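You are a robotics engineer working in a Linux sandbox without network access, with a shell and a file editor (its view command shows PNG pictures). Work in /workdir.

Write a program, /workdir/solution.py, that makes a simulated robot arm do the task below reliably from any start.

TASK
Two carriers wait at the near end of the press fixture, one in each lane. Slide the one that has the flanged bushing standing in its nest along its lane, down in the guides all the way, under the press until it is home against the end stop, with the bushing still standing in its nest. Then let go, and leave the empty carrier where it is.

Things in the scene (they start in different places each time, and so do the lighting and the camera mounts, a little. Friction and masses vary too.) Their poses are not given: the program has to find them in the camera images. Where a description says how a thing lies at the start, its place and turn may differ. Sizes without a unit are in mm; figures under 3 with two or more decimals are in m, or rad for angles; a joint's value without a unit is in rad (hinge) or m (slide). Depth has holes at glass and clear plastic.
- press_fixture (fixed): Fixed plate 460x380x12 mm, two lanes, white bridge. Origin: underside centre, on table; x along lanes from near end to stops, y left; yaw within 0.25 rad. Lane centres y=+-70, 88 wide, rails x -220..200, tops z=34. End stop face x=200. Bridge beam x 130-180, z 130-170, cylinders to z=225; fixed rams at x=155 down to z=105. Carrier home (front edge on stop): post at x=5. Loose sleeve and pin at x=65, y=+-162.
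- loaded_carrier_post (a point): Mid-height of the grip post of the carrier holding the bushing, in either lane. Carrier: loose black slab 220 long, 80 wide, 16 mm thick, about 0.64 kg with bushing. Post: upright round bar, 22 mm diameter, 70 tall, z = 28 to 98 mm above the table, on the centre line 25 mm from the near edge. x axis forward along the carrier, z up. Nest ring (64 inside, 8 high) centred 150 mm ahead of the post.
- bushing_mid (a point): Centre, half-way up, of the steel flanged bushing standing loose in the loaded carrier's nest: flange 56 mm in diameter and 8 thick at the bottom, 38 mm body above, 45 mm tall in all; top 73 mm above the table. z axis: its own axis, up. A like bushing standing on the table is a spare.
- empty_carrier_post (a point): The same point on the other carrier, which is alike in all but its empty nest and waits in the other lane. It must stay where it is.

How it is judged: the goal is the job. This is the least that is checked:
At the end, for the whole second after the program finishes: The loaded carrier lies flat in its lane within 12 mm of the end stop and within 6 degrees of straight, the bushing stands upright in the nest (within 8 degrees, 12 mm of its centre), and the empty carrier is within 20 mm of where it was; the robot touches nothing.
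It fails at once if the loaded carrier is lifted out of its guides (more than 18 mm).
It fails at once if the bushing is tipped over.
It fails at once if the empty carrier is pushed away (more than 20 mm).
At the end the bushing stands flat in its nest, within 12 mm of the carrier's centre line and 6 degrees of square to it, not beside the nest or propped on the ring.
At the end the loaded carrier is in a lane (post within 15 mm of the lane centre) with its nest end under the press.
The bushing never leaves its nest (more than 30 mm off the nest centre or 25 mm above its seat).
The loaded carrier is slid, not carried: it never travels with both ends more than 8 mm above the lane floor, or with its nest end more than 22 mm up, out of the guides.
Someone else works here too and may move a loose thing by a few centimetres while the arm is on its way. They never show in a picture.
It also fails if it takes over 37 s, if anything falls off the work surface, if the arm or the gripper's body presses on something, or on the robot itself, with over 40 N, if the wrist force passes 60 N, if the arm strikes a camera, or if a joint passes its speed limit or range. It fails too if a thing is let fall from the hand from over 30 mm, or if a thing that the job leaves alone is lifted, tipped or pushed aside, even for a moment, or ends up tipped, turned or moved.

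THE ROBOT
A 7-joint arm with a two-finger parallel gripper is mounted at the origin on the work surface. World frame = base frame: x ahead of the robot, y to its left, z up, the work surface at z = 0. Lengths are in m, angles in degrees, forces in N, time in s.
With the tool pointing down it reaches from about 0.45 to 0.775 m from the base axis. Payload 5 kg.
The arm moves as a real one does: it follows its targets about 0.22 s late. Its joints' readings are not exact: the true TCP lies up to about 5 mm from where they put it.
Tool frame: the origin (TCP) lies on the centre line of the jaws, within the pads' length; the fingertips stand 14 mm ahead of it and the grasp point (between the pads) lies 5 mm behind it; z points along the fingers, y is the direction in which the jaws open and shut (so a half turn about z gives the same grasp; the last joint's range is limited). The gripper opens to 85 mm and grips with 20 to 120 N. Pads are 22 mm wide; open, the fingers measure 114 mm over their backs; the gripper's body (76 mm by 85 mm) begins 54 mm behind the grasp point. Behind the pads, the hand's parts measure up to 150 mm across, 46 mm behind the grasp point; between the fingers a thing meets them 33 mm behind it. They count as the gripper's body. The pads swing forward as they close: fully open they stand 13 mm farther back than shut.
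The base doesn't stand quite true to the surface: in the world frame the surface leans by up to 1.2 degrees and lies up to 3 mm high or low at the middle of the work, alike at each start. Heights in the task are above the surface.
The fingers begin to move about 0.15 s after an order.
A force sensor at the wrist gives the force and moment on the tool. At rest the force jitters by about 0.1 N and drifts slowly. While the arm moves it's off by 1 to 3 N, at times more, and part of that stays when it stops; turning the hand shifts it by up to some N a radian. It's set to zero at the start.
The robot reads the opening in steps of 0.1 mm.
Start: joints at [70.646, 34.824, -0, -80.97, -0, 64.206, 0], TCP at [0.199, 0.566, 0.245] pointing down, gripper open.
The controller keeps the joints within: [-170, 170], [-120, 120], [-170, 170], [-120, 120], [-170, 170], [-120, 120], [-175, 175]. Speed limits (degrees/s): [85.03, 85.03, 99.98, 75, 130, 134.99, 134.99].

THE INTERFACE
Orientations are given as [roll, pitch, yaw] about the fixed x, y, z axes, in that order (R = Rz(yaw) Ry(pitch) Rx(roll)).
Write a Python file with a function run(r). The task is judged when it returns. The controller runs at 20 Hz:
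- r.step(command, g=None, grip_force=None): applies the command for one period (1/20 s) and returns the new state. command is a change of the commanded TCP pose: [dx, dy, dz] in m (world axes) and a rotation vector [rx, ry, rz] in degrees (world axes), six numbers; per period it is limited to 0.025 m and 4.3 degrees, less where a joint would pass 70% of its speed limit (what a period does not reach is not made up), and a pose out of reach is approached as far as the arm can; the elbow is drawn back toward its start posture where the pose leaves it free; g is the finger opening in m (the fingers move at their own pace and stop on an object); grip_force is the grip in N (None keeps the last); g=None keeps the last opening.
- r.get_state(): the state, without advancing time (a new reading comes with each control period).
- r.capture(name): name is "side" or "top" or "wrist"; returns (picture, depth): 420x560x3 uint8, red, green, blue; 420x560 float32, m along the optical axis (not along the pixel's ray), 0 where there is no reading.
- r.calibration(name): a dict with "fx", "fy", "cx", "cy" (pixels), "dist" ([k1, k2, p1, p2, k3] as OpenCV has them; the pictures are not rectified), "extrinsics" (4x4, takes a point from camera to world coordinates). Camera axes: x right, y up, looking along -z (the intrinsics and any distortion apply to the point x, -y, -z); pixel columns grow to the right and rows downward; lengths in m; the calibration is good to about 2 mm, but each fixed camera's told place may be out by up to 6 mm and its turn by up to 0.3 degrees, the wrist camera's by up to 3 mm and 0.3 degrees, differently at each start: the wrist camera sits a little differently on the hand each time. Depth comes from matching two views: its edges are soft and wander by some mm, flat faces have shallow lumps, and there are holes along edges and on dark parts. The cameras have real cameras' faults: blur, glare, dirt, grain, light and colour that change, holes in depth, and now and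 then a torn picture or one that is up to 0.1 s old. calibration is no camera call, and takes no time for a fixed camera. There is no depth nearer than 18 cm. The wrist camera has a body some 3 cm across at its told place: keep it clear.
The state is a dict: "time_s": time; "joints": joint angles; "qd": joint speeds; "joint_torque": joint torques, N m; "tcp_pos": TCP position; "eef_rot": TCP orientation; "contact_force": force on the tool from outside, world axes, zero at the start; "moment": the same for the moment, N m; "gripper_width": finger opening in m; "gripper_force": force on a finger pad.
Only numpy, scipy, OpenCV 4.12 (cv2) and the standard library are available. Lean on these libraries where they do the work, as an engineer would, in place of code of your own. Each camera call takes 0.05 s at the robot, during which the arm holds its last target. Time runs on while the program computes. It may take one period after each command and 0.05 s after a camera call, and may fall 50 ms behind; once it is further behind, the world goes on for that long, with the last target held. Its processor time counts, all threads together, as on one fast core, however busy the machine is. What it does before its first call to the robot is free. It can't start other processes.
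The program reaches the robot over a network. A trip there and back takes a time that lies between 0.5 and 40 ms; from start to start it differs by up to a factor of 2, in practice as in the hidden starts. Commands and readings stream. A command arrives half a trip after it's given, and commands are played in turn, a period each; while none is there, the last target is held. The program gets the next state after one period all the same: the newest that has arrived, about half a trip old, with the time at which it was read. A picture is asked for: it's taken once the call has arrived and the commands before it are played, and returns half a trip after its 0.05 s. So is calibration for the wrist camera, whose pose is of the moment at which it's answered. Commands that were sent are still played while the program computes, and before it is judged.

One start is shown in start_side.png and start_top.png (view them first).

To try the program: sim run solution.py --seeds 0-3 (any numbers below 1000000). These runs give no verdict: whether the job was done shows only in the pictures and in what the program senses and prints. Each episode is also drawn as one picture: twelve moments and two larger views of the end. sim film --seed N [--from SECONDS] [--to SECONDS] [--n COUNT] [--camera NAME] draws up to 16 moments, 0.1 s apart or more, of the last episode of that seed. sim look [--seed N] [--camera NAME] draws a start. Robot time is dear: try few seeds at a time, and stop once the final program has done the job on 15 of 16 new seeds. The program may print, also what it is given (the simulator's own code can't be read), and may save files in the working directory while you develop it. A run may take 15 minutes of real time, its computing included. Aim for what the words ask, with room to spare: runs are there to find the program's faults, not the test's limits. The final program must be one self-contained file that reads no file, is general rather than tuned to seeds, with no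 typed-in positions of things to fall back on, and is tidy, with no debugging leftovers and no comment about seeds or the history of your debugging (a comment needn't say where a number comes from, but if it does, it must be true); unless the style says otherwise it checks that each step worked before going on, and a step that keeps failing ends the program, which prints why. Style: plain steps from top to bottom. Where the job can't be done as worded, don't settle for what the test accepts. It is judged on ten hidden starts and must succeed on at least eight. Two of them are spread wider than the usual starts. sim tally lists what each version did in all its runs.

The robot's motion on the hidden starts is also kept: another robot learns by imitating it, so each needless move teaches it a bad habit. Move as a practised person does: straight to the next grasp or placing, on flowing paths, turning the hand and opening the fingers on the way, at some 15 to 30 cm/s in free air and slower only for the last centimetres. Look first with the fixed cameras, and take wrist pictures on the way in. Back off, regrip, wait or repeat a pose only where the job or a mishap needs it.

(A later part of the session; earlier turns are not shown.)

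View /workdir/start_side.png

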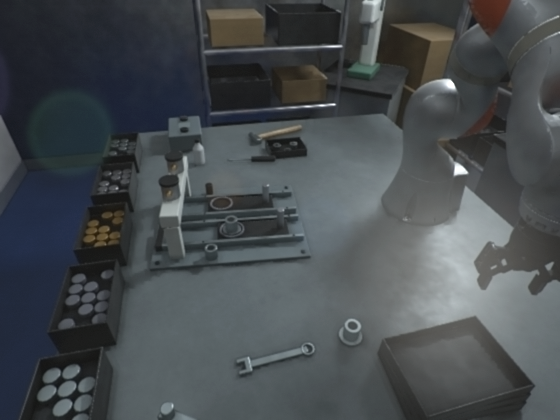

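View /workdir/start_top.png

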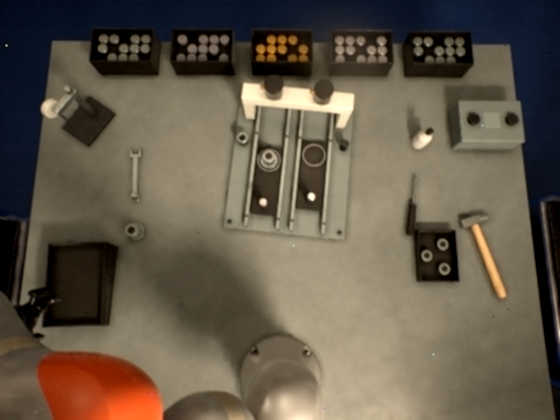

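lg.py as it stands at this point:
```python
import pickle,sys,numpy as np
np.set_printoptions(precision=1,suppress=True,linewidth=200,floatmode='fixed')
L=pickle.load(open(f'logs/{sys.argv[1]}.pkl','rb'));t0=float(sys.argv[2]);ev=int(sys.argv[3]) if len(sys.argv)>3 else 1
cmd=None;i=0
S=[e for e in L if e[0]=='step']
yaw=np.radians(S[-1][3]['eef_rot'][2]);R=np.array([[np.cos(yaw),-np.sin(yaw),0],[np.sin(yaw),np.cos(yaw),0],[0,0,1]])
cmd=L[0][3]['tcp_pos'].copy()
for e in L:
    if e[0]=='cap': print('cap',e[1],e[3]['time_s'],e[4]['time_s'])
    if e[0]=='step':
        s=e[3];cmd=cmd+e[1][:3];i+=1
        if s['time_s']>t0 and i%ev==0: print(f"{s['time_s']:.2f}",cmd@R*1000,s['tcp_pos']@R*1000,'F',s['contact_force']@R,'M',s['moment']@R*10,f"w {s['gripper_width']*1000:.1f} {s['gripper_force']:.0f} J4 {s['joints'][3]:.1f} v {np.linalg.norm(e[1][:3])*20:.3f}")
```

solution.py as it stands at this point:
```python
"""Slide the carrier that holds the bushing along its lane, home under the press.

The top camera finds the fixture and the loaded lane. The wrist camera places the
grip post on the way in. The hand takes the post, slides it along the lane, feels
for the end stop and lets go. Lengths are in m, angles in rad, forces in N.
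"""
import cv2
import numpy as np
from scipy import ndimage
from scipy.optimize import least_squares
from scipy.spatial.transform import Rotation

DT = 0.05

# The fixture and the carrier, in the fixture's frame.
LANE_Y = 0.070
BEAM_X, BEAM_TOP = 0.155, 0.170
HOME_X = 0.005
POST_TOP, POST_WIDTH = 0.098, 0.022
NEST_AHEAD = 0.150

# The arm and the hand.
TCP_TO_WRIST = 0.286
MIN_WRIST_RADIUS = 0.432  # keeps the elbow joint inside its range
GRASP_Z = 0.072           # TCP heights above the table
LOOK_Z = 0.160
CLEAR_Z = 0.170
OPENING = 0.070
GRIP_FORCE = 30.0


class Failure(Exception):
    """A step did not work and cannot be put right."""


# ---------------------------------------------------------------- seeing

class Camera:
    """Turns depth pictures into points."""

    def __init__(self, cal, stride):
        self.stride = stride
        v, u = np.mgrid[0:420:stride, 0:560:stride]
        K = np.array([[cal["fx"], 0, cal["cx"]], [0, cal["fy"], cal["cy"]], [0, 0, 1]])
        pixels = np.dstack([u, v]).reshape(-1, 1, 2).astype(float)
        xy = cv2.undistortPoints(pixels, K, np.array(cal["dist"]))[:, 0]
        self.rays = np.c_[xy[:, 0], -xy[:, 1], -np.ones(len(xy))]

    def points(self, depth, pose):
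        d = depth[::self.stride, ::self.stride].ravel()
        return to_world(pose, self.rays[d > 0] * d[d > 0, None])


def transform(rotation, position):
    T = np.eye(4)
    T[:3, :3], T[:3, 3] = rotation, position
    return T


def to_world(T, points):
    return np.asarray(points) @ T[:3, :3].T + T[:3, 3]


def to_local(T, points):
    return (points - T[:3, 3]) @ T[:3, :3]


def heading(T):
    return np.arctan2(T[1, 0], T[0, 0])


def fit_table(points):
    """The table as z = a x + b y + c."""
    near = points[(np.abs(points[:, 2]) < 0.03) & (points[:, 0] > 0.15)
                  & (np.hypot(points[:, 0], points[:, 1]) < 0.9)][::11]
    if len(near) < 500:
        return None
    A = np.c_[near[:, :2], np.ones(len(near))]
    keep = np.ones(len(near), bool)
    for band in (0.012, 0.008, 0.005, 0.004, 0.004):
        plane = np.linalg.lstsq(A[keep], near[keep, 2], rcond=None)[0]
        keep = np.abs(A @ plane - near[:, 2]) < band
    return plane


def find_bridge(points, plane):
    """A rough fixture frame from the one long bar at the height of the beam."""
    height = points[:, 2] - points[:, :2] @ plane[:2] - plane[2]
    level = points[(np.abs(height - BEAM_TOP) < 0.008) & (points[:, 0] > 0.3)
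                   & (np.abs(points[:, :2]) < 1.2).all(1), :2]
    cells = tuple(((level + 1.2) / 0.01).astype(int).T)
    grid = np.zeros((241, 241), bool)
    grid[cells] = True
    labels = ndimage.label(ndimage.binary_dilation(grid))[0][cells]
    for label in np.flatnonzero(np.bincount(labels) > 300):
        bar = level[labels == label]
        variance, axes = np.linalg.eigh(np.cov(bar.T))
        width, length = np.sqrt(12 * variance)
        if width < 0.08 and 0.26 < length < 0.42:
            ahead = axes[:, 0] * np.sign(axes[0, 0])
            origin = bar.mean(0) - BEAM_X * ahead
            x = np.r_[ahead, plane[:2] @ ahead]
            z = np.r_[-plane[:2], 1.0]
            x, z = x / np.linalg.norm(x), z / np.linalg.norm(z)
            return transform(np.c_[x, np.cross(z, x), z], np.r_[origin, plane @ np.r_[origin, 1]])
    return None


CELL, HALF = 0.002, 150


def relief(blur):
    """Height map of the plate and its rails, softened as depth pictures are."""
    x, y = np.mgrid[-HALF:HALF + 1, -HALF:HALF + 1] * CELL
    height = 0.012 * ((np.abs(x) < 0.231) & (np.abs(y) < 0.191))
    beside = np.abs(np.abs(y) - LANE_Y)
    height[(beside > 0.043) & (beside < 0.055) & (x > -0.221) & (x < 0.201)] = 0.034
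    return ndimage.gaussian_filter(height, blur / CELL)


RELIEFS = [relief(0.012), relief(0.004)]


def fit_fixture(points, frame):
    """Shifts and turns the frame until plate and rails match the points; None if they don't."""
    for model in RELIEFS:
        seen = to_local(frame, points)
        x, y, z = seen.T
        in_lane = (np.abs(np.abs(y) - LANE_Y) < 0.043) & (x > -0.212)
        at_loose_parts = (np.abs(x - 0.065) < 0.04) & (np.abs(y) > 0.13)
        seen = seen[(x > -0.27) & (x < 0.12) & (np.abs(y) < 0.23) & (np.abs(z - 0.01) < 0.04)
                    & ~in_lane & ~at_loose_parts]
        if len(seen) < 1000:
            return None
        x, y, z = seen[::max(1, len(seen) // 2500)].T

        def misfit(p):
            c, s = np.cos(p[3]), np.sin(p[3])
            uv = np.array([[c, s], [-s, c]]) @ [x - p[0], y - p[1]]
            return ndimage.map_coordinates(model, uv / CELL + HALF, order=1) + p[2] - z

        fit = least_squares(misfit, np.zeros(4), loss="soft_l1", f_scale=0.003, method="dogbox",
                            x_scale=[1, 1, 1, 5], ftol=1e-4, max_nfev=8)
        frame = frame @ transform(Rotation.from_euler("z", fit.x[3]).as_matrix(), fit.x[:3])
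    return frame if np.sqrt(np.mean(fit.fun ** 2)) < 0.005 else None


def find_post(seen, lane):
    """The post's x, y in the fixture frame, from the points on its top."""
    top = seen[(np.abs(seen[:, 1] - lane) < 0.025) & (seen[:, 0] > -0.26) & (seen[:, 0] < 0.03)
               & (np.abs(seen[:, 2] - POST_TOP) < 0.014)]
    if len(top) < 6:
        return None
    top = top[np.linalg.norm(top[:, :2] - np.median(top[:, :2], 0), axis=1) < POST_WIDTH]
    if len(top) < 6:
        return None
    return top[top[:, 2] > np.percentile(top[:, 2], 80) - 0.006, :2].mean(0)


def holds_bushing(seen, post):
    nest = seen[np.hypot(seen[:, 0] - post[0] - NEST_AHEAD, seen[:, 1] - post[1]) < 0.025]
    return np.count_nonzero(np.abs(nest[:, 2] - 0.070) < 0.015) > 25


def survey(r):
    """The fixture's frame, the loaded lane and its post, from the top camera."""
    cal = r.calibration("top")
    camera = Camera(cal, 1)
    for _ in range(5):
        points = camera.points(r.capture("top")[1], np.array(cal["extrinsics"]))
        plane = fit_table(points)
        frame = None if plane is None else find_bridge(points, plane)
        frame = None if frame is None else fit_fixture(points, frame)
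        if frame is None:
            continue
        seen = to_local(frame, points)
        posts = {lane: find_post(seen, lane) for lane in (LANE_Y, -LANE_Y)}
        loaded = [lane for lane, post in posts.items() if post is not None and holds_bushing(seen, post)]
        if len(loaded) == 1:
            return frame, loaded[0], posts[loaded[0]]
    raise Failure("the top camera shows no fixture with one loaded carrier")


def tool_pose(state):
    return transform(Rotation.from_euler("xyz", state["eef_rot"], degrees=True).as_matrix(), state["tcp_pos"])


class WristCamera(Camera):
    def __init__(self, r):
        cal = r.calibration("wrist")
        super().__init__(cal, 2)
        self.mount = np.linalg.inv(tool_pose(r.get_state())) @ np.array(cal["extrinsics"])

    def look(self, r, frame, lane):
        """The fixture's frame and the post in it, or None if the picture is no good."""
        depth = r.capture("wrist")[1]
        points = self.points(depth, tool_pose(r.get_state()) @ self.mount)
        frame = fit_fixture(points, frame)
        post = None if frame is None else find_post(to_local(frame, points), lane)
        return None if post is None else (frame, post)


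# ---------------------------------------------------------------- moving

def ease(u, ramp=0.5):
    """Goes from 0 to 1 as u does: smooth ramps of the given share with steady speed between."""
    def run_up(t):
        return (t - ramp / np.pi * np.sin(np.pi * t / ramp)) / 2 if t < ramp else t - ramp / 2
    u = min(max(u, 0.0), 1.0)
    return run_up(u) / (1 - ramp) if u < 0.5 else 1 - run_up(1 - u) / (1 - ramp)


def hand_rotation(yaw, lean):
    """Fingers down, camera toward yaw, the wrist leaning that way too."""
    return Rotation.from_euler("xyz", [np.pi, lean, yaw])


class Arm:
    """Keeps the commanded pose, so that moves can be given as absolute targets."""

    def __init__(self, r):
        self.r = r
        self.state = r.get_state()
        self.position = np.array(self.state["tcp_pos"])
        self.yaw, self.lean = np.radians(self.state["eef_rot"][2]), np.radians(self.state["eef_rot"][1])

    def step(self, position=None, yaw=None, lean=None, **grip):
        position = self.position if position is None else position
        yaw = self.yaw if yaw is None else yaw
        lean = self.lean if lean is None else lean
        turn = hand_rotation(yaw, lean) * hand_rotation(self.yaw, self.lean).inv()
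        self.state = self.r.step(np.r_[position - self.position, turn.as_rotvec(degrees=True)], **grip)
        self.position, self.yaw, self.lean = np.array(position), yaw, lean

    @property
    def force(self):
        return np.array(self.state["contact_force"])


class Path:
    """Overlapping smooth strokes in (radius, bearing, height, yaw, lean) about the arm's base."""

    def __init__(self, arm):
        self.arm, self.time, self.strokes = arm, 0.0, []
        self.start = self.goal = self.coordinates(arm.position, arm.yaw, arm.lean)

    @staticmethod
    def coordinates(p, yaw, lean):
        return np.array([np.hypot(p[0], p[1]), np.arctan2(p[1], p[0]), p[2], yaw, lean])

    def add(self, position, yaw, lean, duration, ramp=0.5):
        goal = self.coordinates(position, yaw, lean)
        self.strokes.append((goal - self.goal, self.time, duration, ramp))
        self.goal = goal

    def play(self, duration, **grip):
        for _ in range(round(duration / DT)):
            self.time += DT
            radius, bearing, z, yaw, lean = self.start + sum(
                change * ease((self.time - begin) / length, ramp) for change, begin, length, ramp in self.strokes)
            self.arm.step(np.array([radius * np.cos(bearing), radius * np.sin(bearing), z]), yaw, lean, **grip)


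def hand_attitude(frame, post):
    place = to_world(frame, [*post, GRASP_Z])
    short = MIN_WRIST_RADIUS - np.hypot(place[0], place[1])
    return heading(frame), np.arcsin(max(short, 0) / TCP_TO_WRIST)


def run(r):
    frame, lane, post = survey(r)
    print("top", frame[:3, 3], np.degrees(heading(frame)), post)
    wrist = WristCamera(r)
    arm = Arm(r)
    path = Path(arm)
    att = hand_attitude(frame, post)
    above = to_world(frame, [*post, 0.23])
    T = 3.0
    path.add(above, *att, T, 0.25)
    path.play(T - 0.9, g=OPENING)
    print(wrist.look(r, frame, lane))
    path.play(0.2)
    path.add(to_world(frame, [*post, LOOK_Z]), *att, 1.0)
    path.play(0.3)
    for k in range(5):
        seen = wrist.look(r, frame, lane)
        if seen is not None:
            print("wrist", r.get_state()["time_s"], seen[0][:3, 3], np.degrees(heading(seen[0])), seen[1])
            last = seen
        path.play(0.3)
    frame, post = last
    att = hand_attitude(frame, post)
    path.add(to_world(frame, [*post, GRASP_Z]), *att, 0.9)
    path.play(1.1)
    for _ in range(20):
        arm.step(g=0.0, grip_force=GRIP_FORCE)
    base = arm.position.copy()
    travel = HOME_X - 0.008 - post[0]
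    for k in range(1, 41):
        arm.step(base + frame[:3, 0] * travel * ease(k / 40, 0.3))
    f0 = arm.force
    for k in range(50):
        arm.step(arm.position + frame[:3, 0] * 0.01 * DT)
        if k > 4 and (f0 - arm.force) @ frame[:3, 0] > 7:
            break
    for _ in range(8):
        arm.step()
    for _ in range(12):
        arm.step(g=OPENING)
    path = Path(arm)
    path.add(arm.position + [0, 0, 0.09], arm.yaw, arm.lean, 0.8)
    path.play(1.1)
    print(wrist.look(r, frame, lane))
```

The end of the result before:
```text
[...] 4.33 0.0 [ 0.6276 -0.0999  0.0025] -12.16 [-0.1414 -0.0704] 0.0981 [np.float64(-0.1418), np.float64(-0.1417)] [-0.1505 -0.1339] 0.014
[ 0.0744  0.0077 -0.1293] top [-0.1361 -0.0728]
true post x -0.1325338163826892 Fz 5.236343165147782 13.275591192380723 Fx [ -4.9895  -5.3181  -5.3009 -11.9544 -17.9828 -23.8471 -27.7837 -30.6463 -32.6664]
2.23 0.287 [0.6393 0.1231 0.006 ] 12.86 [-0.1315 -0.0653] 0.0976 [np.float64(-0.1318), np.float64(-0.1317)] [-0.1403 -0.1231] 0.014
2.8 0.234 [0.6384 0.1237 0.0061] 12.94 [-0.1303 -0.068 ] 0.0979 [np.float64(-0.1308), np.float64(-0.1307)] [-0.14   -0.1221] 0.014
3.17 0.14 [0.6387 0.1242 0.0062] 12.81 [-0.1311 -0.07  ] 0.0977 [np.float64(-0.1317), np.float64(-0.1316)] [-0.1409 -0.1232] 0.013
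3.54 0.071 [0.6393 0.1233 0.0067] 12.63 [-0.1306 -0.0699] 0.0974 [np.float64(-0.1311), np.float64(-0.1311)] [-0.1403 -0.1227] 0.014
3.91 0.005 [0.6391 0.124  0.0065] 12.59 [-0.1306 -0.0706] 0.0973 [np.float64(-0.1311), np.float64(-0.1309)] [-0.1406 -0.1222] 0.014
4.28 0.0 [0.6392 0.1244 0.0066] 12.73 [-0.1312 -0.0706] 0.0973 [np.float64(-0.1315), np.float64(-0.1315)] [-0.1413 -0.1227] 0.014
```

```bash
cd /workdir; python - <<'E'
s=open('solution.py').read()
a=s.index('# The arm and the hand.'); b=s.index('class Failure')
s=s[:a]+'''# The arm and the hand.
TCP_TO_WRIST = 0.286
MIN_WRIST_RADIUS = 0.428  # keeps the elbow joint inside its range
MAX_CAMERA_AHEAD = 0.090  # of the TCP along the lane: keeps the wrist camera off the press
TRAVEL_Z = 0.220          # TCP heights above the table
LOOK_Z = 0.160            # the post's top is still within the wrist camera's depth range
GRASP_Z = 0.073
OPENING = 0.060
GRIP_FORCE = 20.0         # light, so that the post slips before the force grows large

TRAVEL_SPEED, SLIDE_SPEED, CREEP_SPEED = 0.29, 0.15, 0.008
HOLD_DOWN = 4.0           # keeps the carrier on the lane floor
ATTEMPTS = 3


'''+s[b:]
s=s.replace("- 0.006, :2].mean(0)","- 0.004, :2].mean(0)")
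s=s[:s.index('def tool_pose')]+'''def tool_pose(state):
    return transform(Rotation.from_euler("xyz", state["eef_rot"], degrees=True).as_matrix(), state["tcp_pos"])


class WristCamera(Camera):
    """To be set up while the arm is at rest."""

    def __init__(self, r):
        cal = r.calibration("wrist")
        super().__init__(cal, 2)
        self.r = r
        self.mount = np.linalg.inv(tool_pose(r.get_state())) @ np.array(cal["extrinsics"])

    def capture(self):
        """World points, placed by the hand's pose at the start of the exposure."""
        before = self.r.get_state()
        depth = self.r.capture("wrist")[1]
        after = self.r.get_state()
        share = 1 - DT / max(after["time_s"] - before["time_s"], DT)
        pose = tool_pose(before)
        change = np.linalg.inv(pose) @ tool_pose(after)
        turn = Rotation.from_rotvec(share * Rotation.from_matrix(change[:3, :3]).as_rotvec())
        return self.points(depth, pose @ transform(turn.as_matrix(), share * change[:3, 3]) @ self.mount)

    def look(self, frame, lane, refit=True, tries=4):
        """The fixture's frame and the post in it; None if no picture shows them."""
        for _ in range(tries):
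            points = self.capture()
            fitted = fit_fixture(points, frame) if refit else frame
            post = None if fitted is None else find_post(to_local(fitted, points), lane)
            if post is not None:
                return fitted, post
        return None


# ---------------------------------------------------------------- moving

def ease(u, ramp):
    """Goes from 0 to 1 as u does: smooth ramps of the given share, steady speed between."""
    def run_up(t):
        return (t - ramp / np.pi * np.sin(np.pi * t / ramp)) / 2 if t < ramp else t - ramp / 2
    u = min(max(u, 0.0), 1.0)
    return run_up(u) / (1 - ramp) if u < 0.5 else 1 - run_up(1 - u) / (1 - ramp)


def hand_rotation(yaw, lean):
    """Fingers down, the camera toward yaw, and the wrist leaning that way too."""
    return Rotation.from_euler("xyz", [np.pi, lean, yaw])


def hand_attitude(frame, post, side, mount):
    """Yaw and lean for the grasp: upright and square to the lane where the arm's reach allows.

    For a post too near the base the wrist leans outward. That brings the camera nearer to
    the press, so for a large lean the hand also turns about the round post, to the given side.
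    """
    place = to_world(frame, [*post, GRASP_Z])[:2]
    for lean in np.radians(np.arange(0, 25, 0.5)):
        camera_ahead = hand_rotation(0, lean).apply(mount[:3, 3])[0]
        yaw = heading(frame) + side * np.arccos(min(1.0, MAX_CAMERA_AHEAD / camera_ahead))
        wrist = place + TCP_TO_WRIST * np.sin(lean) * np.array([np.cos(yaw), np.sin(yaw)])
        if np.linalg.norm(wrist) >= MIN_WRIST_RADIUS:
            return yaw, lean
    raise Failure("the post is too near the arm's base")


class Arm:
    """Keeps the commanded pose, so that moves can be given as absolute targets."""

    def __init__(self, r):
        self.r = r
        self.state = r.get_state()
        self.position = np.array(self.state["tcp_pos"])
        _, self.lean, self.yaw = np.radians(self.state["eef_rot"])

    def step(self, position=None, attitude=None, **grip):
        position = self.position if position is None else position
        yaw, lean = (self.yaw, self.lean) if attitude is None else attitude
        turn = hand_rotation(yaw, lean) * hand_rotation(self.yaw, self.lean).inv()
        self.state = self.r.step(np.r_[position - self.position, turn.as_rotvec(degrees=True)], **grip)
        self.position, self.yaw, self.lean = np.array(position), yaw, lean

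    @property
    def force(self):
        return np.array(self.state["contact_force"])

    @property
    def width(self):
        return self.state["gripper_width"]


class Path:
    """Smooth strokes that overlap and add up, in cylinder coordinates about the arm's base."""

    def __init__(self, arm):
        self.arm, self.time, self.strokes = arm, 0.0, []
        self.start = self.goal = self.coordinates(arm.position, (arm.yaw, arm.lean))

    @staticmethod
    def coordinates(p, attitude):
        return np.array([np.hypot(p[0], p[1]), np.arctan2(p[1], p[0]), p[2], *attitude])

    def add(self, position, attitude, speed, ramp_time):
        """Starts a stroke from the last goal to a new one and returns its duration."""
        goal = self.coordinates(position, attitude)
        change = goal - self.goal
        length = np.linalg.norm(change[:3] * [1, (goal[0] + self.goal[0]) / 2, 1])
        duration = ramp_time + max(length / speed, np.abs(change[3:]).max() / 0.7, ramp_time)
        self.strokes.append((change, self.time, duration, ramp_time / duration))
        self.goal = goal
        return duration

    def step(self, **grip):
        self.time += DT
        radius, bearing, z, *attitude = self.start + sum(
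            change * ease((self.time - begin) / duration, ramp) for change, begin, duration, ramp in self.strokes)
        self.arm.step(np.array([radius * np.cos(bearing), radius * np.sin(bearing), z]), attitude, **grip)

    def play(self, duration, **grip):
        for _ in range(round(duration / DT)):
            self.step(**grip)

    @property
    def remaining(self):
        return max(begin + duration for _, begin, duration, _ in self.strokes) - self.time


# ---------------------------------------------------------------- the steps of the job

def approach(path, wrist, frame, lane, post, attitude_for):
    """Swings over the post and curves down toward it, taking two wrist pictures on the way.

    A picture may be a little old, so each is trusted only across the hand's motion: the one
    in level flight for the fixture's height, the one going down for its place on the table.
    Returns the corrected frame and post, with the path still under way to the grasp.
    """
    def aim(z, speed, ramp_time):
        return path.add(to_world(frame, [*post, z]), attitude_for(frame, post), speed, ramp_time)

    path.play(aim(TRAVEL_Z, TRAVEL_SPEED, 0.6) - 0.75, g=OPENING)
    level_view = wrist.look(frame, lane, tries=2)
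    if level_view is not None:
        frame, post = frame.copy(), level_view[1]
        frame[2, 3] = level_view[0][2, 3]
        aim(TRAVEL_Z, 0.15, 0.3)
    path.play(0.3)

    aim(GRASP_Z, 0.17, 0.45)
    while to_local(frame, path.arm.position)[2] > LOOK_Z:
        path.step()
    close_view = wrist.look(frame, lane)
    if close_view is None:
        raise Failure("the wrist camera does not show the post")
    height = frame[2, 3]
    frame, post = close_view
    if level_view is not None:
        frame[2, 3] = height
    aim(GRASP_Z, 0.10, 0.25)
    return frame, post


def grasp(path):
    """Ends the way down and closes on the post. Returns the unloaded force reading, or None."""
    arm = path.arm
    free = arm.force
    while path.remaining > 0.05:
        path.step()
        if np.linalg.norm(arm.force - free) > 10:
            print("The hand met something on the way down.")
            arm.step(np.array(arm.state["tcp_pos"]))
            return None
    for _ in range(20):
        if arm.width > POST_WIDTH + 0.012:
            free = arm.force
        path.step(g=0.0, grip_force=GRIP_FORCE)
        if arm.state["gripper_force"] > 0.7 * GRIP_FORCE or arm.width < POST_WIDTH / 2:
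            break
    if abs(arm.width - POST_WIDTH) > 0.003:
        print(f"The fingers closed to {arm.width * 1000:.1f} mm, not on the post.")
        return None
    return free


def slide(arm, frame, lane, post, free):
    """Slides the held carrier up the lane, yielding to floor and rails. True if it felt the stop."""
    start = to_local(frame, arm.position)
    travel = HOME_X - post[0]
    stroke = max(travel - 0.003, 0.0)
    duration = 0.4 + max(stroke / SLIDE_SPEED, 0.4)
    stroke = max(stroke - CREEP_SPEED * duration, 0.0)
    give = np.zeros(3)
    drags = []
    time = 0.0
    while True:
        time += DT
        progress = ease(time / duration, 0.4 / duration)
        ahead = stroke * progress + CREEP_SPEED * time
        arm.step(to_world(frame, start + [ahead, (lane - post[1]) * progress, 0] + give))

        force = (arm.force - free) @ frame[:3, :3]
        give[1] += 0.0002 * DT * np.clip(force[1] - np.clip(force[1], -1.5, 1.5), -20, 20)
        give[2] += 0.00012 * DT * np.clip(force[2] - HOLD_DOWN, -20, 20)
        drags.append(-force[0])
        reached = to_local(frame, np.array(arm.state["tcp_pos"]))[0]
        to_go = travel - (reached - start[0])
        near_stop = to_go < 0.006 and time > 0.6
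        if drags[-1] > np.median(drags[-12:]) + (3.5 if near_stop else 12) or drags[-1] > 20:
            # The target runs ahead of the arm: take it back, or the push would go on growing.
            arm.step(arm.position - frame[:3, 0] * (start[0] + ahead - reached))
            if not near_stop:
                print(f"The carrier stuck {to_go * 1000:.0f} mm before the stop.")
            return near_stop
        if to_go < -0.012 or arm.width < POST_WIDTH - 0.004:
            print("The post slipped, or no stop was felt.")
            return False


def let_go(arm, frame):
    """Opens the fingers and lifts the hand clear of the post."""
    for _ in range(20):
        arm.step(g=OPENING)
        if arm.width > POST_WIDTH + 0.004:
            break
    else:
        raise Failure("the fingers do not open")
    path = Path(arm)
    above = to_world(frame, [*to_local(frame, arm.position)[:2], LOOK_Z])
    path.play(path.add(above, (arm.yaw, arm.lean), 0.2, 0.35) + 0.2)


def load_press(r):
    frame, lane, post = survey(r)
    wrist = WristCamera(r)
    arm = Arm(r)
    side = 1.0 if lane > to_local(frame, np.zeros(3))[1] else -1.0

    def attitude_for(frame, post):
        return hand_attitude(frame, post, side, wrist.mount)

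    path = Path(arm)
    frame, post = approach(path, wrist, frame, lane, post, attitude_for)
    for attempt in range(ATTEMPTS):
        if attempt > 0:
            path = Path(arm)
            attitude = attitude_for(frame, post)
            path.play(path.add(to_world(frame, [*post, LOOK_Z]), attitude, 0.2, 0.3) - 0.3)
            path.add(to_world(frame, [*post, GRASP_Z]), attitude, 0.15, 0.4)

        free = grasp(path)
        felt_stop = free is not None and slide(arm, frame, lane, post, free)
        let_go(arm, frame)

        view = wrist.look(frame, lane, refit=False)
        if view is None:
            raise Failure("the wrist camera does not show the post after letting go")
        post = view[1]
        if felt_stop and post[0] > HOME_X - 0.007:
            print("The loaded carrier is home against the stop.")
            return
    raise Failure(f"the carrier is not home after {ATTEMPTS} attempts")


def run(r):
    try:
        load_press(r)
    except Failure as why:
        print(f"Stopped: {why}.")
'''
open('solution.py','w').write(s)
E
cat >> wrap.txt <<'E'
_survey=survey
def survey(r):
    o=_survey(r); print('top',o[0][:3,3],round(np.degrees(heading(o[0])),2),o[2]); return o
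_look=WristCamera.look
def _l(s,*a,**k):
    o=_look(s,*a,**k); st=s.r.get_state()
    print('look',round(st['time_s'],2),st['tcp_pos'],st['eef_rot'][1:].round(1),None if o is None else (o[0][:3,3],float(round(np.degrees(heading(o[0])),2)),o[1])); return o
WristCamera.look=_l
E
cat solution.py wrap.txt > dev.py; sim run dev.py --seeds 3-6
```

```text
seed 3: ran (9.86 s, 0.06 s of it while the program computed)
  peaks (forces smoothed over 0.04 s; joint_speed as a share of its limit): {'wrist_N': 19.37, 'joint_speed': 0.36}
  printed:
    top [ 0.5912 -0.0459  0.0038] 2.29 [-0.1279 -0.0664]
    look 2.86 [0.5037 0.0346 0.2273] [ 0. 17.] (array([ 0.5902, -0.0446,  0.0038]), 2.16, array([-0.1231, -0.0679]))
    look 3.83 [ 0.4701 -0.118   0.1842] [-0.   2.4] (array([ 0.5895, -0.0438,  0.0034]), 2.26, array([-0.123 , -0.0708]))
    look 8.55 [ 0.5986 -0.114   0.1625] [-0.   2.3] (array([ 0.5895, -0.0438,  0.0038]), 2.26, array([ 0.0077, -0.0705]))
    The loaded carrier is home against the stop.
    log 6
seed 4: ran (9.29 s, 0.06 s of it while the program computed)
  peaks (forces smoothed over 0.04 s; joint_speed as a share of its limit): {'wrist_N': 22.66, 'joint_speed': 0.37}
  printed:
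    top [ 0.6226 -0.0485 -0.0052] 12.92 [-0.124   0.0731]
    look 2.4 [0.489  0.1596 0.2222] [-0.  28.1] (array([ 0.6283, -0.0487, -0.0001]), 13.44, array([-0.1174,  0.0732]))
    look 3.37 [ 0.4909 -0.0027  0.1807] [-0.  13.1] (array([ 0.6274, -0.0483, -0.0003]), 13.28, array([-0.1177,  0.0703]))
    look 7.98 [0.6169 0.0205 0.1589] [-0.  13.3] (array([ 0.6274, -0.0483, -0.0001]), 13.28, array([0.0068, 0.0697]))
    The loaded carrier is home against the stop.
    log 4
seed 5: ran (9.39 s, 0.06 s of it while the program computed)
  peaks (forces smoothed over 0.04 s; joint_speed as a share of its limit): {'wrist_N': 18.97, 'joint_speed': 0.39}
  printed:
    top [ 0.6299  0.0322 -0.0008] -7.9 [-0.1412 -0.0693]
    look 2.48 [0.4891 0.1435 0.2245] [-0.  12.1] (array([0.6361, 0.0292, 0.0029]), -7.91, array([-0.1401, -0.0672]))
    look 3.45 [ 0.4809 -0.0148  0.1828] [-0.  -7.7] (array([0.6357, 0.0289, 0.0026]), -7.79, array([-0.1391, -0.0701]))
    look 8.08 [ 0.6307 -0.0424  0.1611] [-0.  -7.8] (array([0.6357, 0.0289, 0.0029]), -7.79, array([ 0.0061, -0.0708]))
    The loaded carrier is home against the stop.
    log 5
seed 6: ran (8.73 s, 0.06 s of it while the program computed)
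  peaks (forces smoothed over 0.04 s; joint_speed as a share of its limit): {'wrist_N': 20.12, 'joint_speed': 0.35}
  printed:
    top [ 0.5528  0.1017 -0.0024] 5.54 [-0.1484  0.069 ]
    look 1.69 [0.3778 0.3123 0.2271] [ 0.3 29.6] (array([0.5579, 0.1031, 0.005 ]), 5.93, array([-0.1463,  0.074 ]))
    look 2.66 [0.3987 0.1624 0.1853] [-0.   5.8] (array([0.5557, 0.1012, 0.0045]), 5.61, array([-0.1449,  0.0704]))
    look 7.42 [0.5543 0.1712 0.1638] [-0.   5.6] (array([0.5557, 0.1012, 0.005 ]), 5.61, array([0.0068, 0.0689]))
    The loaded carrier is home against the stop.
    log 3
seed 3 drawn, picture: /workdir/pics/film_15_3.png
seed 4 drawn, picture: /workdir/pics/film_15_4.png
seed 5 drawn, picture: /workdir/pics/film_15_5.png
seed 6 drawn, picture: /workdir/pics/film_15_6.png
4 run
```

```bash
cd /workdir; python lg.py 4 1.8 | cut -c1-130
```

View /workdir/pics/film_15_4.png

```text
cap top 0.0 0.0583
1.83 [512.8 138.4 226.8] [503.1 202.3 229.7] F [1.5 0.7 0.0] M [ 0.2 -0.3  0.0] w 60.0 0 J4 -93.1 v 0.285
1.88 [513.8 124.3 226.1] [505.9 188.1 229.1] F [1.2 0.3 0.3] M [ 0.0 -0.1 -0.0] w 60.0 0 J4 -93.6 v 0.284
1.93 [514.5 110.2 225.4] [508.4 173.9 228.4] F [ 1.0 -0.7  0.1] M [ 0.0 -0.3 -0.0] w 60.0 0 J4 -94.1 v 0.283
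1.98 [514.8  96.1 224.8] [510.5 159.7 227.7] F [1.3 0.5 0.6] M [ 0.1 -0.3  0.0] w 60.0 0 J4 -94.6 v 0.281
2.03 [514.8  82.1 224.1] [512.1 145.6 227.1] F [0.5 0.3 0.4] M [ 0.1 -0.2 -0.1] w 60.0 0 J4 -95.1 v 0.280
2.08 [514.3  68.2 223.4] [513.4 131.4 226.4] F [0.9 0.4 0.6] M [ 0.1 -0.3 -0.1] w 60.0 0 J4 -95.6 v 0.279
2.13 [513.5  54.4 222.8] [514.3 117.3 225.8] F [0.2 1.1 0.6] M [ 0.2 -0.2 -0.1] w 60.0 0 J4 -96.0 v 0.277
2.18 [512.3  40.6 222.1] [514.8 103.2 225.1] F [0.6 0.5 0.7] M [ 0.1 -0.3 -0.0] w 60.0 0 J4 -96.5 v 0.276
2.23 [510.7  27.0 221.4] [514.9  89.2 224.4] F [ 0.7  0.8 -0.2] M [ 0.2 -0.4  0.0] w 60.0 0 J4 -97.0 v 0.275
2.28 [508.8  13.5 220.8] [514.6  75.3 223.8] F [0.1 0.6 0.2] M [ 0.1 -0.1 -0.1] w 60.0 0 J4 -97.5 v 0.274
2.33 [506.5   0.1 220.1] [514.0  61.4 223.1] F [ 0.2  0.9 -0.4] M [ 0.1 -0.4  0.0] w 60.0 0 J4 -97.9 v 0.272
cap wrist 2.3333 2.4
2.45 [503.9 -13.2 219.5] [511.1  30.0 221.6] F [ 0.3 -2.3  0.4] M [-1.3 -0.1  0.0] w 60.0 0 J4 -99.0 v 0.271
2.50 [501.1 -26.3 218.9] [509.8  19.7 221.1] F [ 0.5 -0.8 -0.4] M [-0.2 -0.2 -0.1] w 60.0 0 J4 -99.4 v 0.268
2.55 [498.2 -39.2 218.6] [508.3  10.3 220.6] F [ 0.1  0.9 -0.1] M [ 0.4 -0.2 -0.0] w 60.0 0 J4 -99.7 v 0.265
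2.60 [495.2 -51.9 218.5] [506.6   0.2 220.2] F [-0.1  1.2 -0.0] M [ 0.6 -0.2 -0.0] w 60.0 0 J4 -100.0 v 0.261
2.65 [492.3 -64.2 218.5] [504.6 -10.7 219.7] F [0.4 1.0 0.8] M [ 0.4 -0.2 -0.1] w 60.0 0 J4 -100.4 v 0.252
2.70 [489.4 -75.6 218.8] [502.3 -22.3 219.3] F [ 0.7  0.5 -0.5] M [ 0.4 -0.2  0.0] w 60.0 0 J4 -100.8 v 0.235
2.75 [486.7 -85.9 219.0] [499.7 -34.2 219.1] F [0.2 0.6 0.3] M [ 0.1 -0.3  0.0] w 60.0 0 J4 -101.1 v 0.213
2.80 [484.1 -94.8 218.6] [497.1 -46.1 218.9] F [-0.4  0.2 -0.0] M [-0.0 -0.2  0.0] w 60.0 0 J4 -101.4 v 0.185
2.85 [ 481.8 -102.1  217.2] [494.4 -57.7 218.9] F [ 0.5  0.4 -0.2] M [-0.1 -0.1 -0.1] w 60.0 0 J4 -101.7 v 0.156
2.90 [ 479.8 -107.8  214.4] [491.6 -68.7 218.8] F [0.5 0.3 1.0] M [-0.3 -0.1 -0.0] w 60.0 0 J4 -101.9 v 0.133
2.95 [ 478.2 -111.9  210.1] [489.0 -78.7 218.5] F [0.4 0.8 0.8] M [-0.4 -0.0 -0.0] w 60.0 0 J4 -102.1 v 0.124
3.00 [ 477.0 -114.6  204.2] [486.4 -87.5 217.6] F [0.2 0.2 0.3] M [-0.4 -0.0 -0.0] w 60.0 0 J4 -102.3 v 0.131
3.05 [ 476.4 -116.2  197.2] [484.1 -95.1 215.8] F [ 0.0 -0.6 -0.2] M [-0.5 -0.0 -0.1] w 60.0 0 J4 -102.6 v 0.145
3.10 [ 476.2 -116.8  189.2] [ 482.1 -101.3  213.0] F [-0.4 -0.2  0.9] M [-0.4  0.1 -0.0] w 60.0 0 J4 -102.8 v 0.160
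3.15 [ 476.2 -116.9  180.8] [ 480.4 -106.2  209.0] F [ 0.0 -0.1  1.4] M [-0.4  0.0 -0.1] w 60.0 0 J4 -103.1 v 0.168
3.20 [ 476.2 -116.9  172.3] [ 479.1 -109.8  203.8] F [ 0.8 -0.6  0.7] M [-0.4  0.0 -0.0] w 60.0 0 J4 -103.5 v 0.170
3.25 [ 476.3 -116.8  163.8] [ 478.2 -112.3  197.7] F [0.4 0.4 0.3] M [-0.3  0.0 -0.1] w 60.0 0 J4 -103.8 v 0.170
3.30 [ 476.4 -116.8  155.3] [ 477.6 -114.0  190.8] F [0.7 0.1 1.1] M [-0.1 -0.0 -0.0] w 60.0 0 J4 -104.1 v 0.170
cap wrist 3.3 3.3667
3.42 [ 476.5 -116.8  146.8] [ 477.0 -115.9  173.2] F [ 0.9  0.0 -1.4] M [-0.0 -0.2 -0.0] w 60.0 0 J4 -104.8 v 0.170
3.47 [ 476.8 -117.0  138.3] [ 476.7 -116.2  167.1] F [ 0.6  0.4 -0.6] M [ 0.2 -0.0 -0.1] w 60.0 0 J4 -105.0 v 0.170
3.52 [ 477.2 -117.4  129.8] [ 476.7 -116.5  161.4] F [-0.1  0.8  1.3] M [ 0.1 -0.1  0.0] w 60.0 0 J4 -105.2 v 0.171
3.57 [ 477.9 -118.1  121.3] [ 476.8 -116.7  155.1] F [0.8 0.4 1.1] M [ 0.1 -0.1 -0.0] w 60.0 0 J4 -105.4 v 0.171
3.62 [ 478.8 -118.9  112.8] [ 477.1 -116.9  148.2] F [0.8 1.3 0.3] M [ 0.3 -0.2 -0.1] w 60.0 0 J4 -105.5 v 0.172
3.67 [ 479.6 -119.8  104.3] [ 477.4 -117.2  140.8] F [-0.3  0.9 -0.2] M [ 0.2 -0.0 -0.1] w 60.0 0 J4 -105.6 v 0.171
3.72 [ 480.3 -120.5   96.2] [ 477.8 -117.7  132.9] F [0.7 0.7 1.0] M [ 0.2 -0.1 -0.0] w 60.0 0 J4 -105.7 v 0.163
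3.77 [ 480.8 -120.9   88.9] [ 478.4 -118.2  124.9] F [0.4 1.1 0.1] M [ 0.3 -0.1 -0.1] w 60.0 0 J4 -105.7 v 0.146
3.82 [ 481.0 -121.1   82.8] [ 479.0 -118.9  116.8] F [0.1 0.8 0.5] M [ 0.2 -0.1 -0.0] w 60.0 0 J4 -105.7 v 0.122
3.87 [ 481.1 -121.1   78.2] [ 479.6 -119.5  108.8] F [ 0.3  0.7 -0.5] M [ 0.1 -0.2 -0.1] w 60.0 0 J4 -105.7 v 0.094
3.92 [ 481.1 -121.1   74.9] [ 480.1 -120.0  101.2] F [-0.0  0.9 -0.9] M [ 0.2 -0.2 -0.0] w 60.0 0 J4 -105.7 v 0.064
3.97 [ 481.1 -121.1   73.1] [ 480.4 -120.4   94.3] F [ 0.2  0.0 -1.2] M [ 0.1 -0.2 -0.0] w 60.0 0 J4 -105.7 v 0.038
4.02 [ 481.1 -121.1   72.2] [ 480.7 -120.7   88.4] F [ 0.6  0.3 -1.3] M [ 0.1 -0.2 -0.1] w 60.0 0 J4 -105.6 v 0.016
4.07 [ 481.1 -121.1   72.1] [ 480.8 -120.8   83.5] F [ 0.0  0.9 -1.5] M [ 0.1 -0.1 -0.1] w 60.0 0 J4 -105.6 v 0.004
4.12 [ 481.1 -121.1   72.1] [ 480.9 -120.9   79.9] F [ 0.5  0.6 -1.3] M [ 0.1 -0.1 -0.0] w 60.0 0 J4 -105.6 v 0.000
4.17 [ 481.1 -121.1   72.1] [ 480.9 -121.0   77.2] F [-0.2 -0.1 -0.5] M [ 0.1 -0.0 -0.1] w 60.0 0 J4 -105.6 v 0.000
4.22 [ 481.1 -121.1   72.1] [ 481.0 -121.0   75.3] F [ 0.7  0.4 -0.4] M [ 0.1 -0.2 -0.0] w 60.0 0 J4 -105.6 v 0.000
4.27 [ 481.1 -121.1   72.1] [ 481.0 -121.0   74.1] F [ 0.4  0.5 -0.9] M [ 0.0 -0.1 -0.0] w 56.5 0 J4 -105.6 v 0.000
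4.32 [ 481.1 -121.1   72.1] [ 481.0 -121.1   73.4] F [ 0.4  0.3 -0.7] M [ 0.1 -0.2  0.0] w 49.2 0 J4 -105.6 v 0.000
4.37 [ 481.1 -121.1   72.1] [ 481.1 -121.1   72.9] F [ 0.4  0.4 -0.3] M [ 0.1 -0.1  0.0] w 41.9 0 J4 -105.6 v 0.000
4.42 [ 481.1 -121.1   72.1] [ 481.1 -121.1   72.6] F [ 0.3  0.5 -0.1] M [ 0.1 -0.2 -0.1] w 34.2 0 J4 -105.6 v 0.000
4.47 [ 481.1 -121.1   72.1] [ 481.1 -121.1   72.4] F [ 0.4  0.6 -0.3] M [ 0.1 -0.1 -0.1] w 26.7 0 J4 -105.6 v 0.000
4.52 [ 481.1 -121.1   72.1] [ 481.1 -121.1   72.3] F [-2.4  1.2 10.4] M [3.2 4.7 0.1] w 21.4 22 J4 -105.6 v 0.000
4.57 [ 481.6 -121.1   72.1] [ 481.1 -121.1   72.3] F [-2.0  1.1  9.9] M [ 3.0  4.9 -0.0] w 21.4 22 J4 -105.6 v 0.010
4.62 [ 482.6 -121.1   72.1] [ 481.1 -121.1   72.3] F [-2.8  1.1 11.5] M [3.0 6.4 0.1] w 21.4 22 J4 -105.6 v 0.020
4.67 [ 484.5 -121.1   72.2] [ 481.1 -121.1   72.3] F [-5.0  0.9 13.8] M [ 2.6 10.8  0.1] w 21.4 22 J4 -105.6 v 0.039
4.72 [ 487.7 -121.1   72.3] [ 481.3 -121.1   72.3] F [-5.7  0.7 14.6] M [ 2.3 11.4  0.2] w 21.4 22 J4 -105.5 v 0.064
4.77 [ 492.2 -121.1   72.4] [ 482.1 -121.1   72.3] F [-5.6  0.3 14.2] M [ 2.1 11.2  0.2] w 21.4 22 J4 -105.4 v 0.090
4.82 [ 498.0 -121.1   72.5] [ 483.4 -121.1   72.3] F [-5.4  0.3 13.3] M [ 1.9 10.8  0.1] w 21.4 22 J4 -105.2 v 0.115
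4.87 [ 504.7 -121.1   72.6] [ 485.5 -121.1   72.4] F [-4.8  1.0 11.9] M [ 1.9 10.2  0.0] w 21.4 22 J4 -104.8 v 0.134
4.92 [ 511.9 -121.1   72.7] [ 488.6 -121.1   72.4] F [-4.6  1.0  9.9] M [1.9 9.2 0.1] w 21.4 22 J4 -104.3 v 0.144
4.97 [ 519.2 -121.2   72.8] [ 492.7 -121.1   72.5] F [-5.0  1.1  8.2] M [2.1 8.4 0.0] w 21.4 22 J4 -103.6 v 0.146
5.02 [ 526.5 -121.2   72.9] [ 497.8 -121.2   72.6] F [-3.8  0.7  6.8] M [2.0 7.4 0.0] w 21.4 22 J4 -102.7 v 0.146
5.07 [ 533.8 -121.2   73.0] [ 503.6 -121.2   72.6] F [-3.5  1.4  5.6] M [ 2.0  6.7 -0.0] w 21.4 21 J4 -101.7 v 0.146
5.12 [ 541.1 -121.2   73.1] [ 509.9 -121.2   72.7] F [-2.4  0.4  2.4] M [1.9 4.9 0.1] w 21.4 21 J4 -100.6 v 0.146
5.17 [ 548.4 -121.2   73.1] [ 516.6 -121.3   72.7] F [-1.7  0.8  2.2] M [2.0 4.5 0.2] w 21.4 21 J4 -99.4 v 0.146
5.22 [ 555.7 -121.3   73.2] [ 523.5 -121.3   72.8] F [-1.6  0.4  2.4] M [2.1 4.6 0.2] w 21.4 21 J4 -98.1 v 0.146
5.27 [ 563.0 -121.3   73.3] [ 530.6 -121.3   72.9] F [-1.8  0.2  3.6] M [2.0 4.9 0.2] w 21.4 21 J4 -96.8 v 0.146
5.32 [ 570.3 -121.3   73.3] [ 537.7 -121.3   73.0] F [-2.2  0.6  4.1] M [2.1 5.1 0.1] w 21.4 21 J4 -95.5 v 0.146
5.37 [ 577.5 -121.3   73.4] [ 544.9 -121.4   73.1] F [-3.2  1.2  4.7] M [2.2 5.5 0.2] w 21.4 21 J4 -94.2 v 0.144
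5.42 [ 584.2 -121.3   73.5] [ 552.2 -121.4   73.2] F [-2.9  1.0  5.1] M [2.3 5.9 0.0] w 21.4 21 J4 -92.8 v 0.133
5.47 [ 589.9 -121.4   73.5] [ 559.4 -121.4   73.3] F [-3.1  0.5  5.9] M [2.2 6.1 0.1] w 21.4 21 J4 -91.5 v 0.114
5.52 [ 594.4 -121.4   73.6] [ 566.6 -121.4   73.4] F [-2.4  0.8  6.0] M [2.2 6.2 0.1] w 21.4 21 J4 -90.1 v 0.089
5.57 [ 597.5 -121.4   73.6] [ 573.4 -121.4   73.4] F [-2.1  1.0  7.3] M [2.3 6.2 0.0] w 21.4 21 J4 -88.8 v 0.063
5.62 [ 599.4 -121.4   73.6] [ 579.6 -121.4   73.5] F [-2.1  0.8  7.5] M [2.3 6.2 0.1] w 21.4 22 J4 -87.5 v 0.038
5.67 [ 600.4 -121.4   73.7] [ 585.1 -121.4   73.7] F [-2.8  0.3 10.2] M [ 2.2  7.6 -0.0] w 21.4 22 J4 -86.5 v 0.019
5.72 [ 600.8 -121.4   73.7] [ 589.6 -121.5   73.7] F [-2.7  0.2 10.6] M [2.1 7.5 0.0] w 21.4 22 J4 -85.6 v 0.010
5.77 [ 601.2 -121.4   73.8] [ 593.1 -121.5   73.8] F [-2.9  0.5  9.9] M [2.2 7.4 0.0] w 21.4 22 J4 -84.9 v 0.008
5.82 [ 601.6 -121.4   73.8] [ 595.7 -121.4   73.8] F [-3.2  0.3  9.7] M [2.2 7.4 0.1] w 21.4 22 J4 -84.3 v 0.008
5.87 [ 602.0 -121.4   73.8] [ 597.5 -121.4   73.8] F [-2.8  0.3  8.4] M [2.1 7.1 0.1] w 21.4 22 J4 -83.9 v 0.008
5.92 [ 602.4 -121.4   73.9] [ 598.9 -121.4   73.9] F [-3.2  0.5  7.6] M [ 2.2  6.8 -0.0] w 21.4 22 J4 -83.7 v 0.008
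5.97 [ 602.8 -121.4   73.9] [ 599.9 -121.4   73.9] F [-2.8  0.4  6.6] M [2.1 6.4 0.0] w 21.4 22 J4 -83.5 v 0.008
6.02 [ 603.2 -121.4   73.9] [ 600.7 -121.4   73.9] F [-2.5  0.6  6.0] M [2.2 6.0 0.0] w 21.4 21 J4 -83.3 v 0.008
6.07 [ 603.6 -121.4   73.9] [ 601.3 -121.4   73.9] F [-2.4  0.6  4.9] M [2.2 5.6 0.1] w 21.4 21 J4 -83.2 v 0.008
6.12 [ 604.0 -121.4   73.9] [ 601.9 -121.4   73.9] F [-2.5  0.6  4.3] M [2.2 5.3 0.0] w 21.4 21 J4 -83.0 v 0.008
6.17 [ 604.4 -121.4   74.0] [ 602.4 -121.4   74.0] F [-2.3  0.7  3.8] M [2.1 5.0 0.1] w 21.4 21 J4 -82.9 v 0.008
6.22 [ 604.8 -121.4   74.0] [ 602.8 -121.4   74.0] F [-2.0  0.5  3.9] M [2.1 4.9 0.1] w 21.4 21 J4 -82.8 v 0.008
6.27 [ 605.2 -121.4   74.0] [ 603.3 -121.4   74.0] F [-2.1  0.4  3.7] M [2.1 4.8 0.2] w 21.4 21 J4 -82.8 v 0.008
6.32 [ 605.6 -121.4   74.0] [ 603.7 -121.4   74.0] F [-2.3  0.3  3.7] M [2.0 4.7 0.1] w 21.4 21 J4 -82.7 v 0.008
6.37 [ 606.0 -121.4   74.0] [ 604.1 -121.4   74.0] F [-2.5  0.4  3.8] M [2.0 4.8 0.2] w 21.4 21 J4 -82.6 v 0.008
6.42 [ 606.4 -121.4   74.0] [ 604.5 -121.4   74.0] F [-2.2  0.1  3.7] M [2.1 4.8 0.2] w 21.4 21 J4 -82.5 v 0.008
6.47 [ 606.8 -121.4   74.0] [ 604.9 -121.4   74.0] F [-2.4  0.4  3.5] M [2.2 4.8 0.1] w 21.4 21 J4 -82.4 v 0.008
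6.52 [ 607.2 -121.4   74.0] [ 605.3 -121.4   74.0] F [-2.2  0.5  3.8] M [2.1 4.8 0.2] w 21.4 21 J4 -82.3 v 0.008
6.57 [ 607.6 -121.4   74.0] [ 605.7 -121.4   74.0] F [-5.4  0.5  5.4] M [ 1.6 11.3  0.1] w 21.4 21 J4 -82.2 v 0.008
6.62 [ 608.0 -121.4   74.0] [ 605.8 -121.4   74.0] F [-10.4   0.8   9.9] M [ 2.3 20.8  0.1] w 21.4 22 J4 -82.2 v 0.008
6.67 [ 605.8 -121.4   74.0] [ 605.9 -121.4   74.0] F [-15.2   0.8  13.5] M [ 2.5 30.2  0.1] w 21.4 22 J4 -82.1 v 0.045
6.72 [ 605.8 -121.4   74.0] [ 605.9 -121.4   74.0] F [-18.3   0.8  16.0] M [ 2.8 36.4  0.0] w 21.4 22 J4 -82.0 v 0.000
6.77 [ 605.8 -121.4   74.0] [ 605.9 -121.4   74.0] F [-14.5   0.9  13.6] M [ 3.0 28.8  0.1] w 21.4 22 J4 -82.0 v 0.000
6.82 [ 605.8 -121.4   74.0] [ 605.8 -121.4   74.0] F [-10.6   0.9  10.1] M [ 2.9 21.1  0.1] w 21.4 22 J4 -82.1 v 0.000
6.87 [ 605.8 -121.4   74.0] [ 606.0 -121.4   74.0] F [0.2 0.4 0.1] M [ 0.1 -0.1 -0.0] w 24.9 0 J4 -82.1 v 0.000
6.92 [ 605.8 -121.4   74.0] [ 606.1 -121.4   74.0] F [0.4 0.3 0.1] M [ 0.0 -0.2 -0.0] w 32.2 0 J4 -82.2 v 0.000
6.97 [ 605.8 -121.4   74.1] [ 606.0 -121.4   74.0] F [0.4 0.3 0.1] M [ 0.1 -0.1  0.0] w 39.7 0 J4 -82.2 v 0.003
7.02 [ 605.8 -121.4   75.3] [ 605.9 -121.4   74.0] F [0.3 0.3 0.1] M [ 0.0 -0.1 -0.0] w 47.2 0 J4 -82.2 v 0.022
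7.07 [ 605.7 -121.4   78.1] [ 605.9 -121.4   74.0] F [ 0.2  0.3 -0.0] M [-0.0 -0.1 -0.0] w 54.6 0 J4 -82.2 v 0.057
7.12 [ 605.7 -121.4   83.1] [ 605.8 -121.4   74.3] F [ 0.4  0.2 -0.6] M [ 0.1 -0.2 -0.0] w 59.7 0 J4 -82.2 v 0.100
7.17 [ 605.6 -121.4   90.3] [ 605.8 -121.4   75.1] F [ 0.4  0.3 -0.9] M [ 0.1 -0.2 -0.0] w 60.0 0 J4 -82.2 v 0.143
7.22 [ 605.5 -121.5   99.1] [ 605.7 -121.4   76.9] F [ 0.4  0.3 -1.3] M [ 0.1 -0.2 -0.0] w 60.0 0 J4 -82.3 v 0.178
7.27 [ 605.5 -121.5  109.0] [ 605.6 -121.4   80.1] F [ 0.4  0.8 -1.0] M [ 0.1 -0.2 -0.0] w 60.0 0 J4 -82.3 v 0.197
7.32 [ 605.4 -121.6  119.0] [ 605.6 -121.4   84.8] F [ 0.8  0.3 -0.8] M [ 0.1 -0.2 -0.0] w 60.0 0 J4 -82.2 v 0.200
7.37 [ 605.3 -121.6  129.0] [ 605.6 -121.4   91.0] F [ 0.6  0.5 -1.2] M [ 0.2 -0.2 -0.0] w 60.0 0 J4 -82.2 v 0.200
7.42 [ 605.2 -121.6  138.5] [ 605.6 -121.5   98.5] F [ 0.4  1.0 -1.1] M [ 0.2 -0.0 -0.1] w 60.0 0 J4 -82.2 v 0.192
7.47 [ 605.1 -121.7  146.8] [ 605.6 -121.5  106.8] F [ 0.6  0.9 -0.5] M [ 0.2 -0.2  0.0] w 60.0 0 J4 -82.1 v 0.166
7.52 [ 605.0 -121.7  153.2] [ 605.6 -121.6  115.6] F [-0.4  0.5 -0.1] M [ 0.2 -0.1 -0.0] w 60.0 0 J4 -82.0 v 0.127
7.57 [ 605.0 -121.7  157.4] [ 605.6 -121.6  124.5] F [0.3 0.4 0.8] M [ 0.1 -0.1 -0.0] w 60.0 0 J4 -81.8 v 0.083
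7.62 [ 605.0 -121.7  159.5] [ 605.6 -121.7  132.9] F [0.3 0.7 1.3] M [ 0.1 -0.1 -0.0] w 60.0 0 J4 -81.7 v 0.043
7.67 [ 605.0 -121.7  160.2] [ 605.6 -121.7  140.4] F [0.8 1.1 1.1] M [ 0.1 -0.1 -0.1] w 60.0 0 J4 -81.6 v 0.013
7.72 [ 605.0 -121.7  160.2] [ 605.5 -121.7  146.5] F [0.5 0.6 1.6] M [ 0.2 -0.2 -0.1] w 60.0 0 J4 -81.4 v 0.001
7.77 [ 605.0 -121.7  160.2] [ 605.4 -121.7  151.1] F [0.6 0.2 1.3] M [ 0.2 -0.3 -0.0] w 60.0 0 J4 -81.3 v 0.000
7.82 [ 605.0 -121.7  160.2] [ 605.3 -121.7  154.3] F [0.8 0.3 0.8] M [ 0.1 -0.3  0.0] w 60.0 0 J4 -81.3 v 0.000
7.87 [ 605.0 -121.7  160.2] [ 605.2 -121.7  156.4] F [1.0 0.7 0.8] M [ 0.2 -0.3 -0.0] w 60.0 0 J4 -81.2 v 0.000
7.92 [ 605.0 -121.7  160.2] [ 605.2 -121.7  157.8] F [0.6 1.1 0.5] M [ 0.1 -0.1 -0.0] w 60.0 0 J4 -81.2 v 0.000
cap wrist 7.9167 7.9833
```

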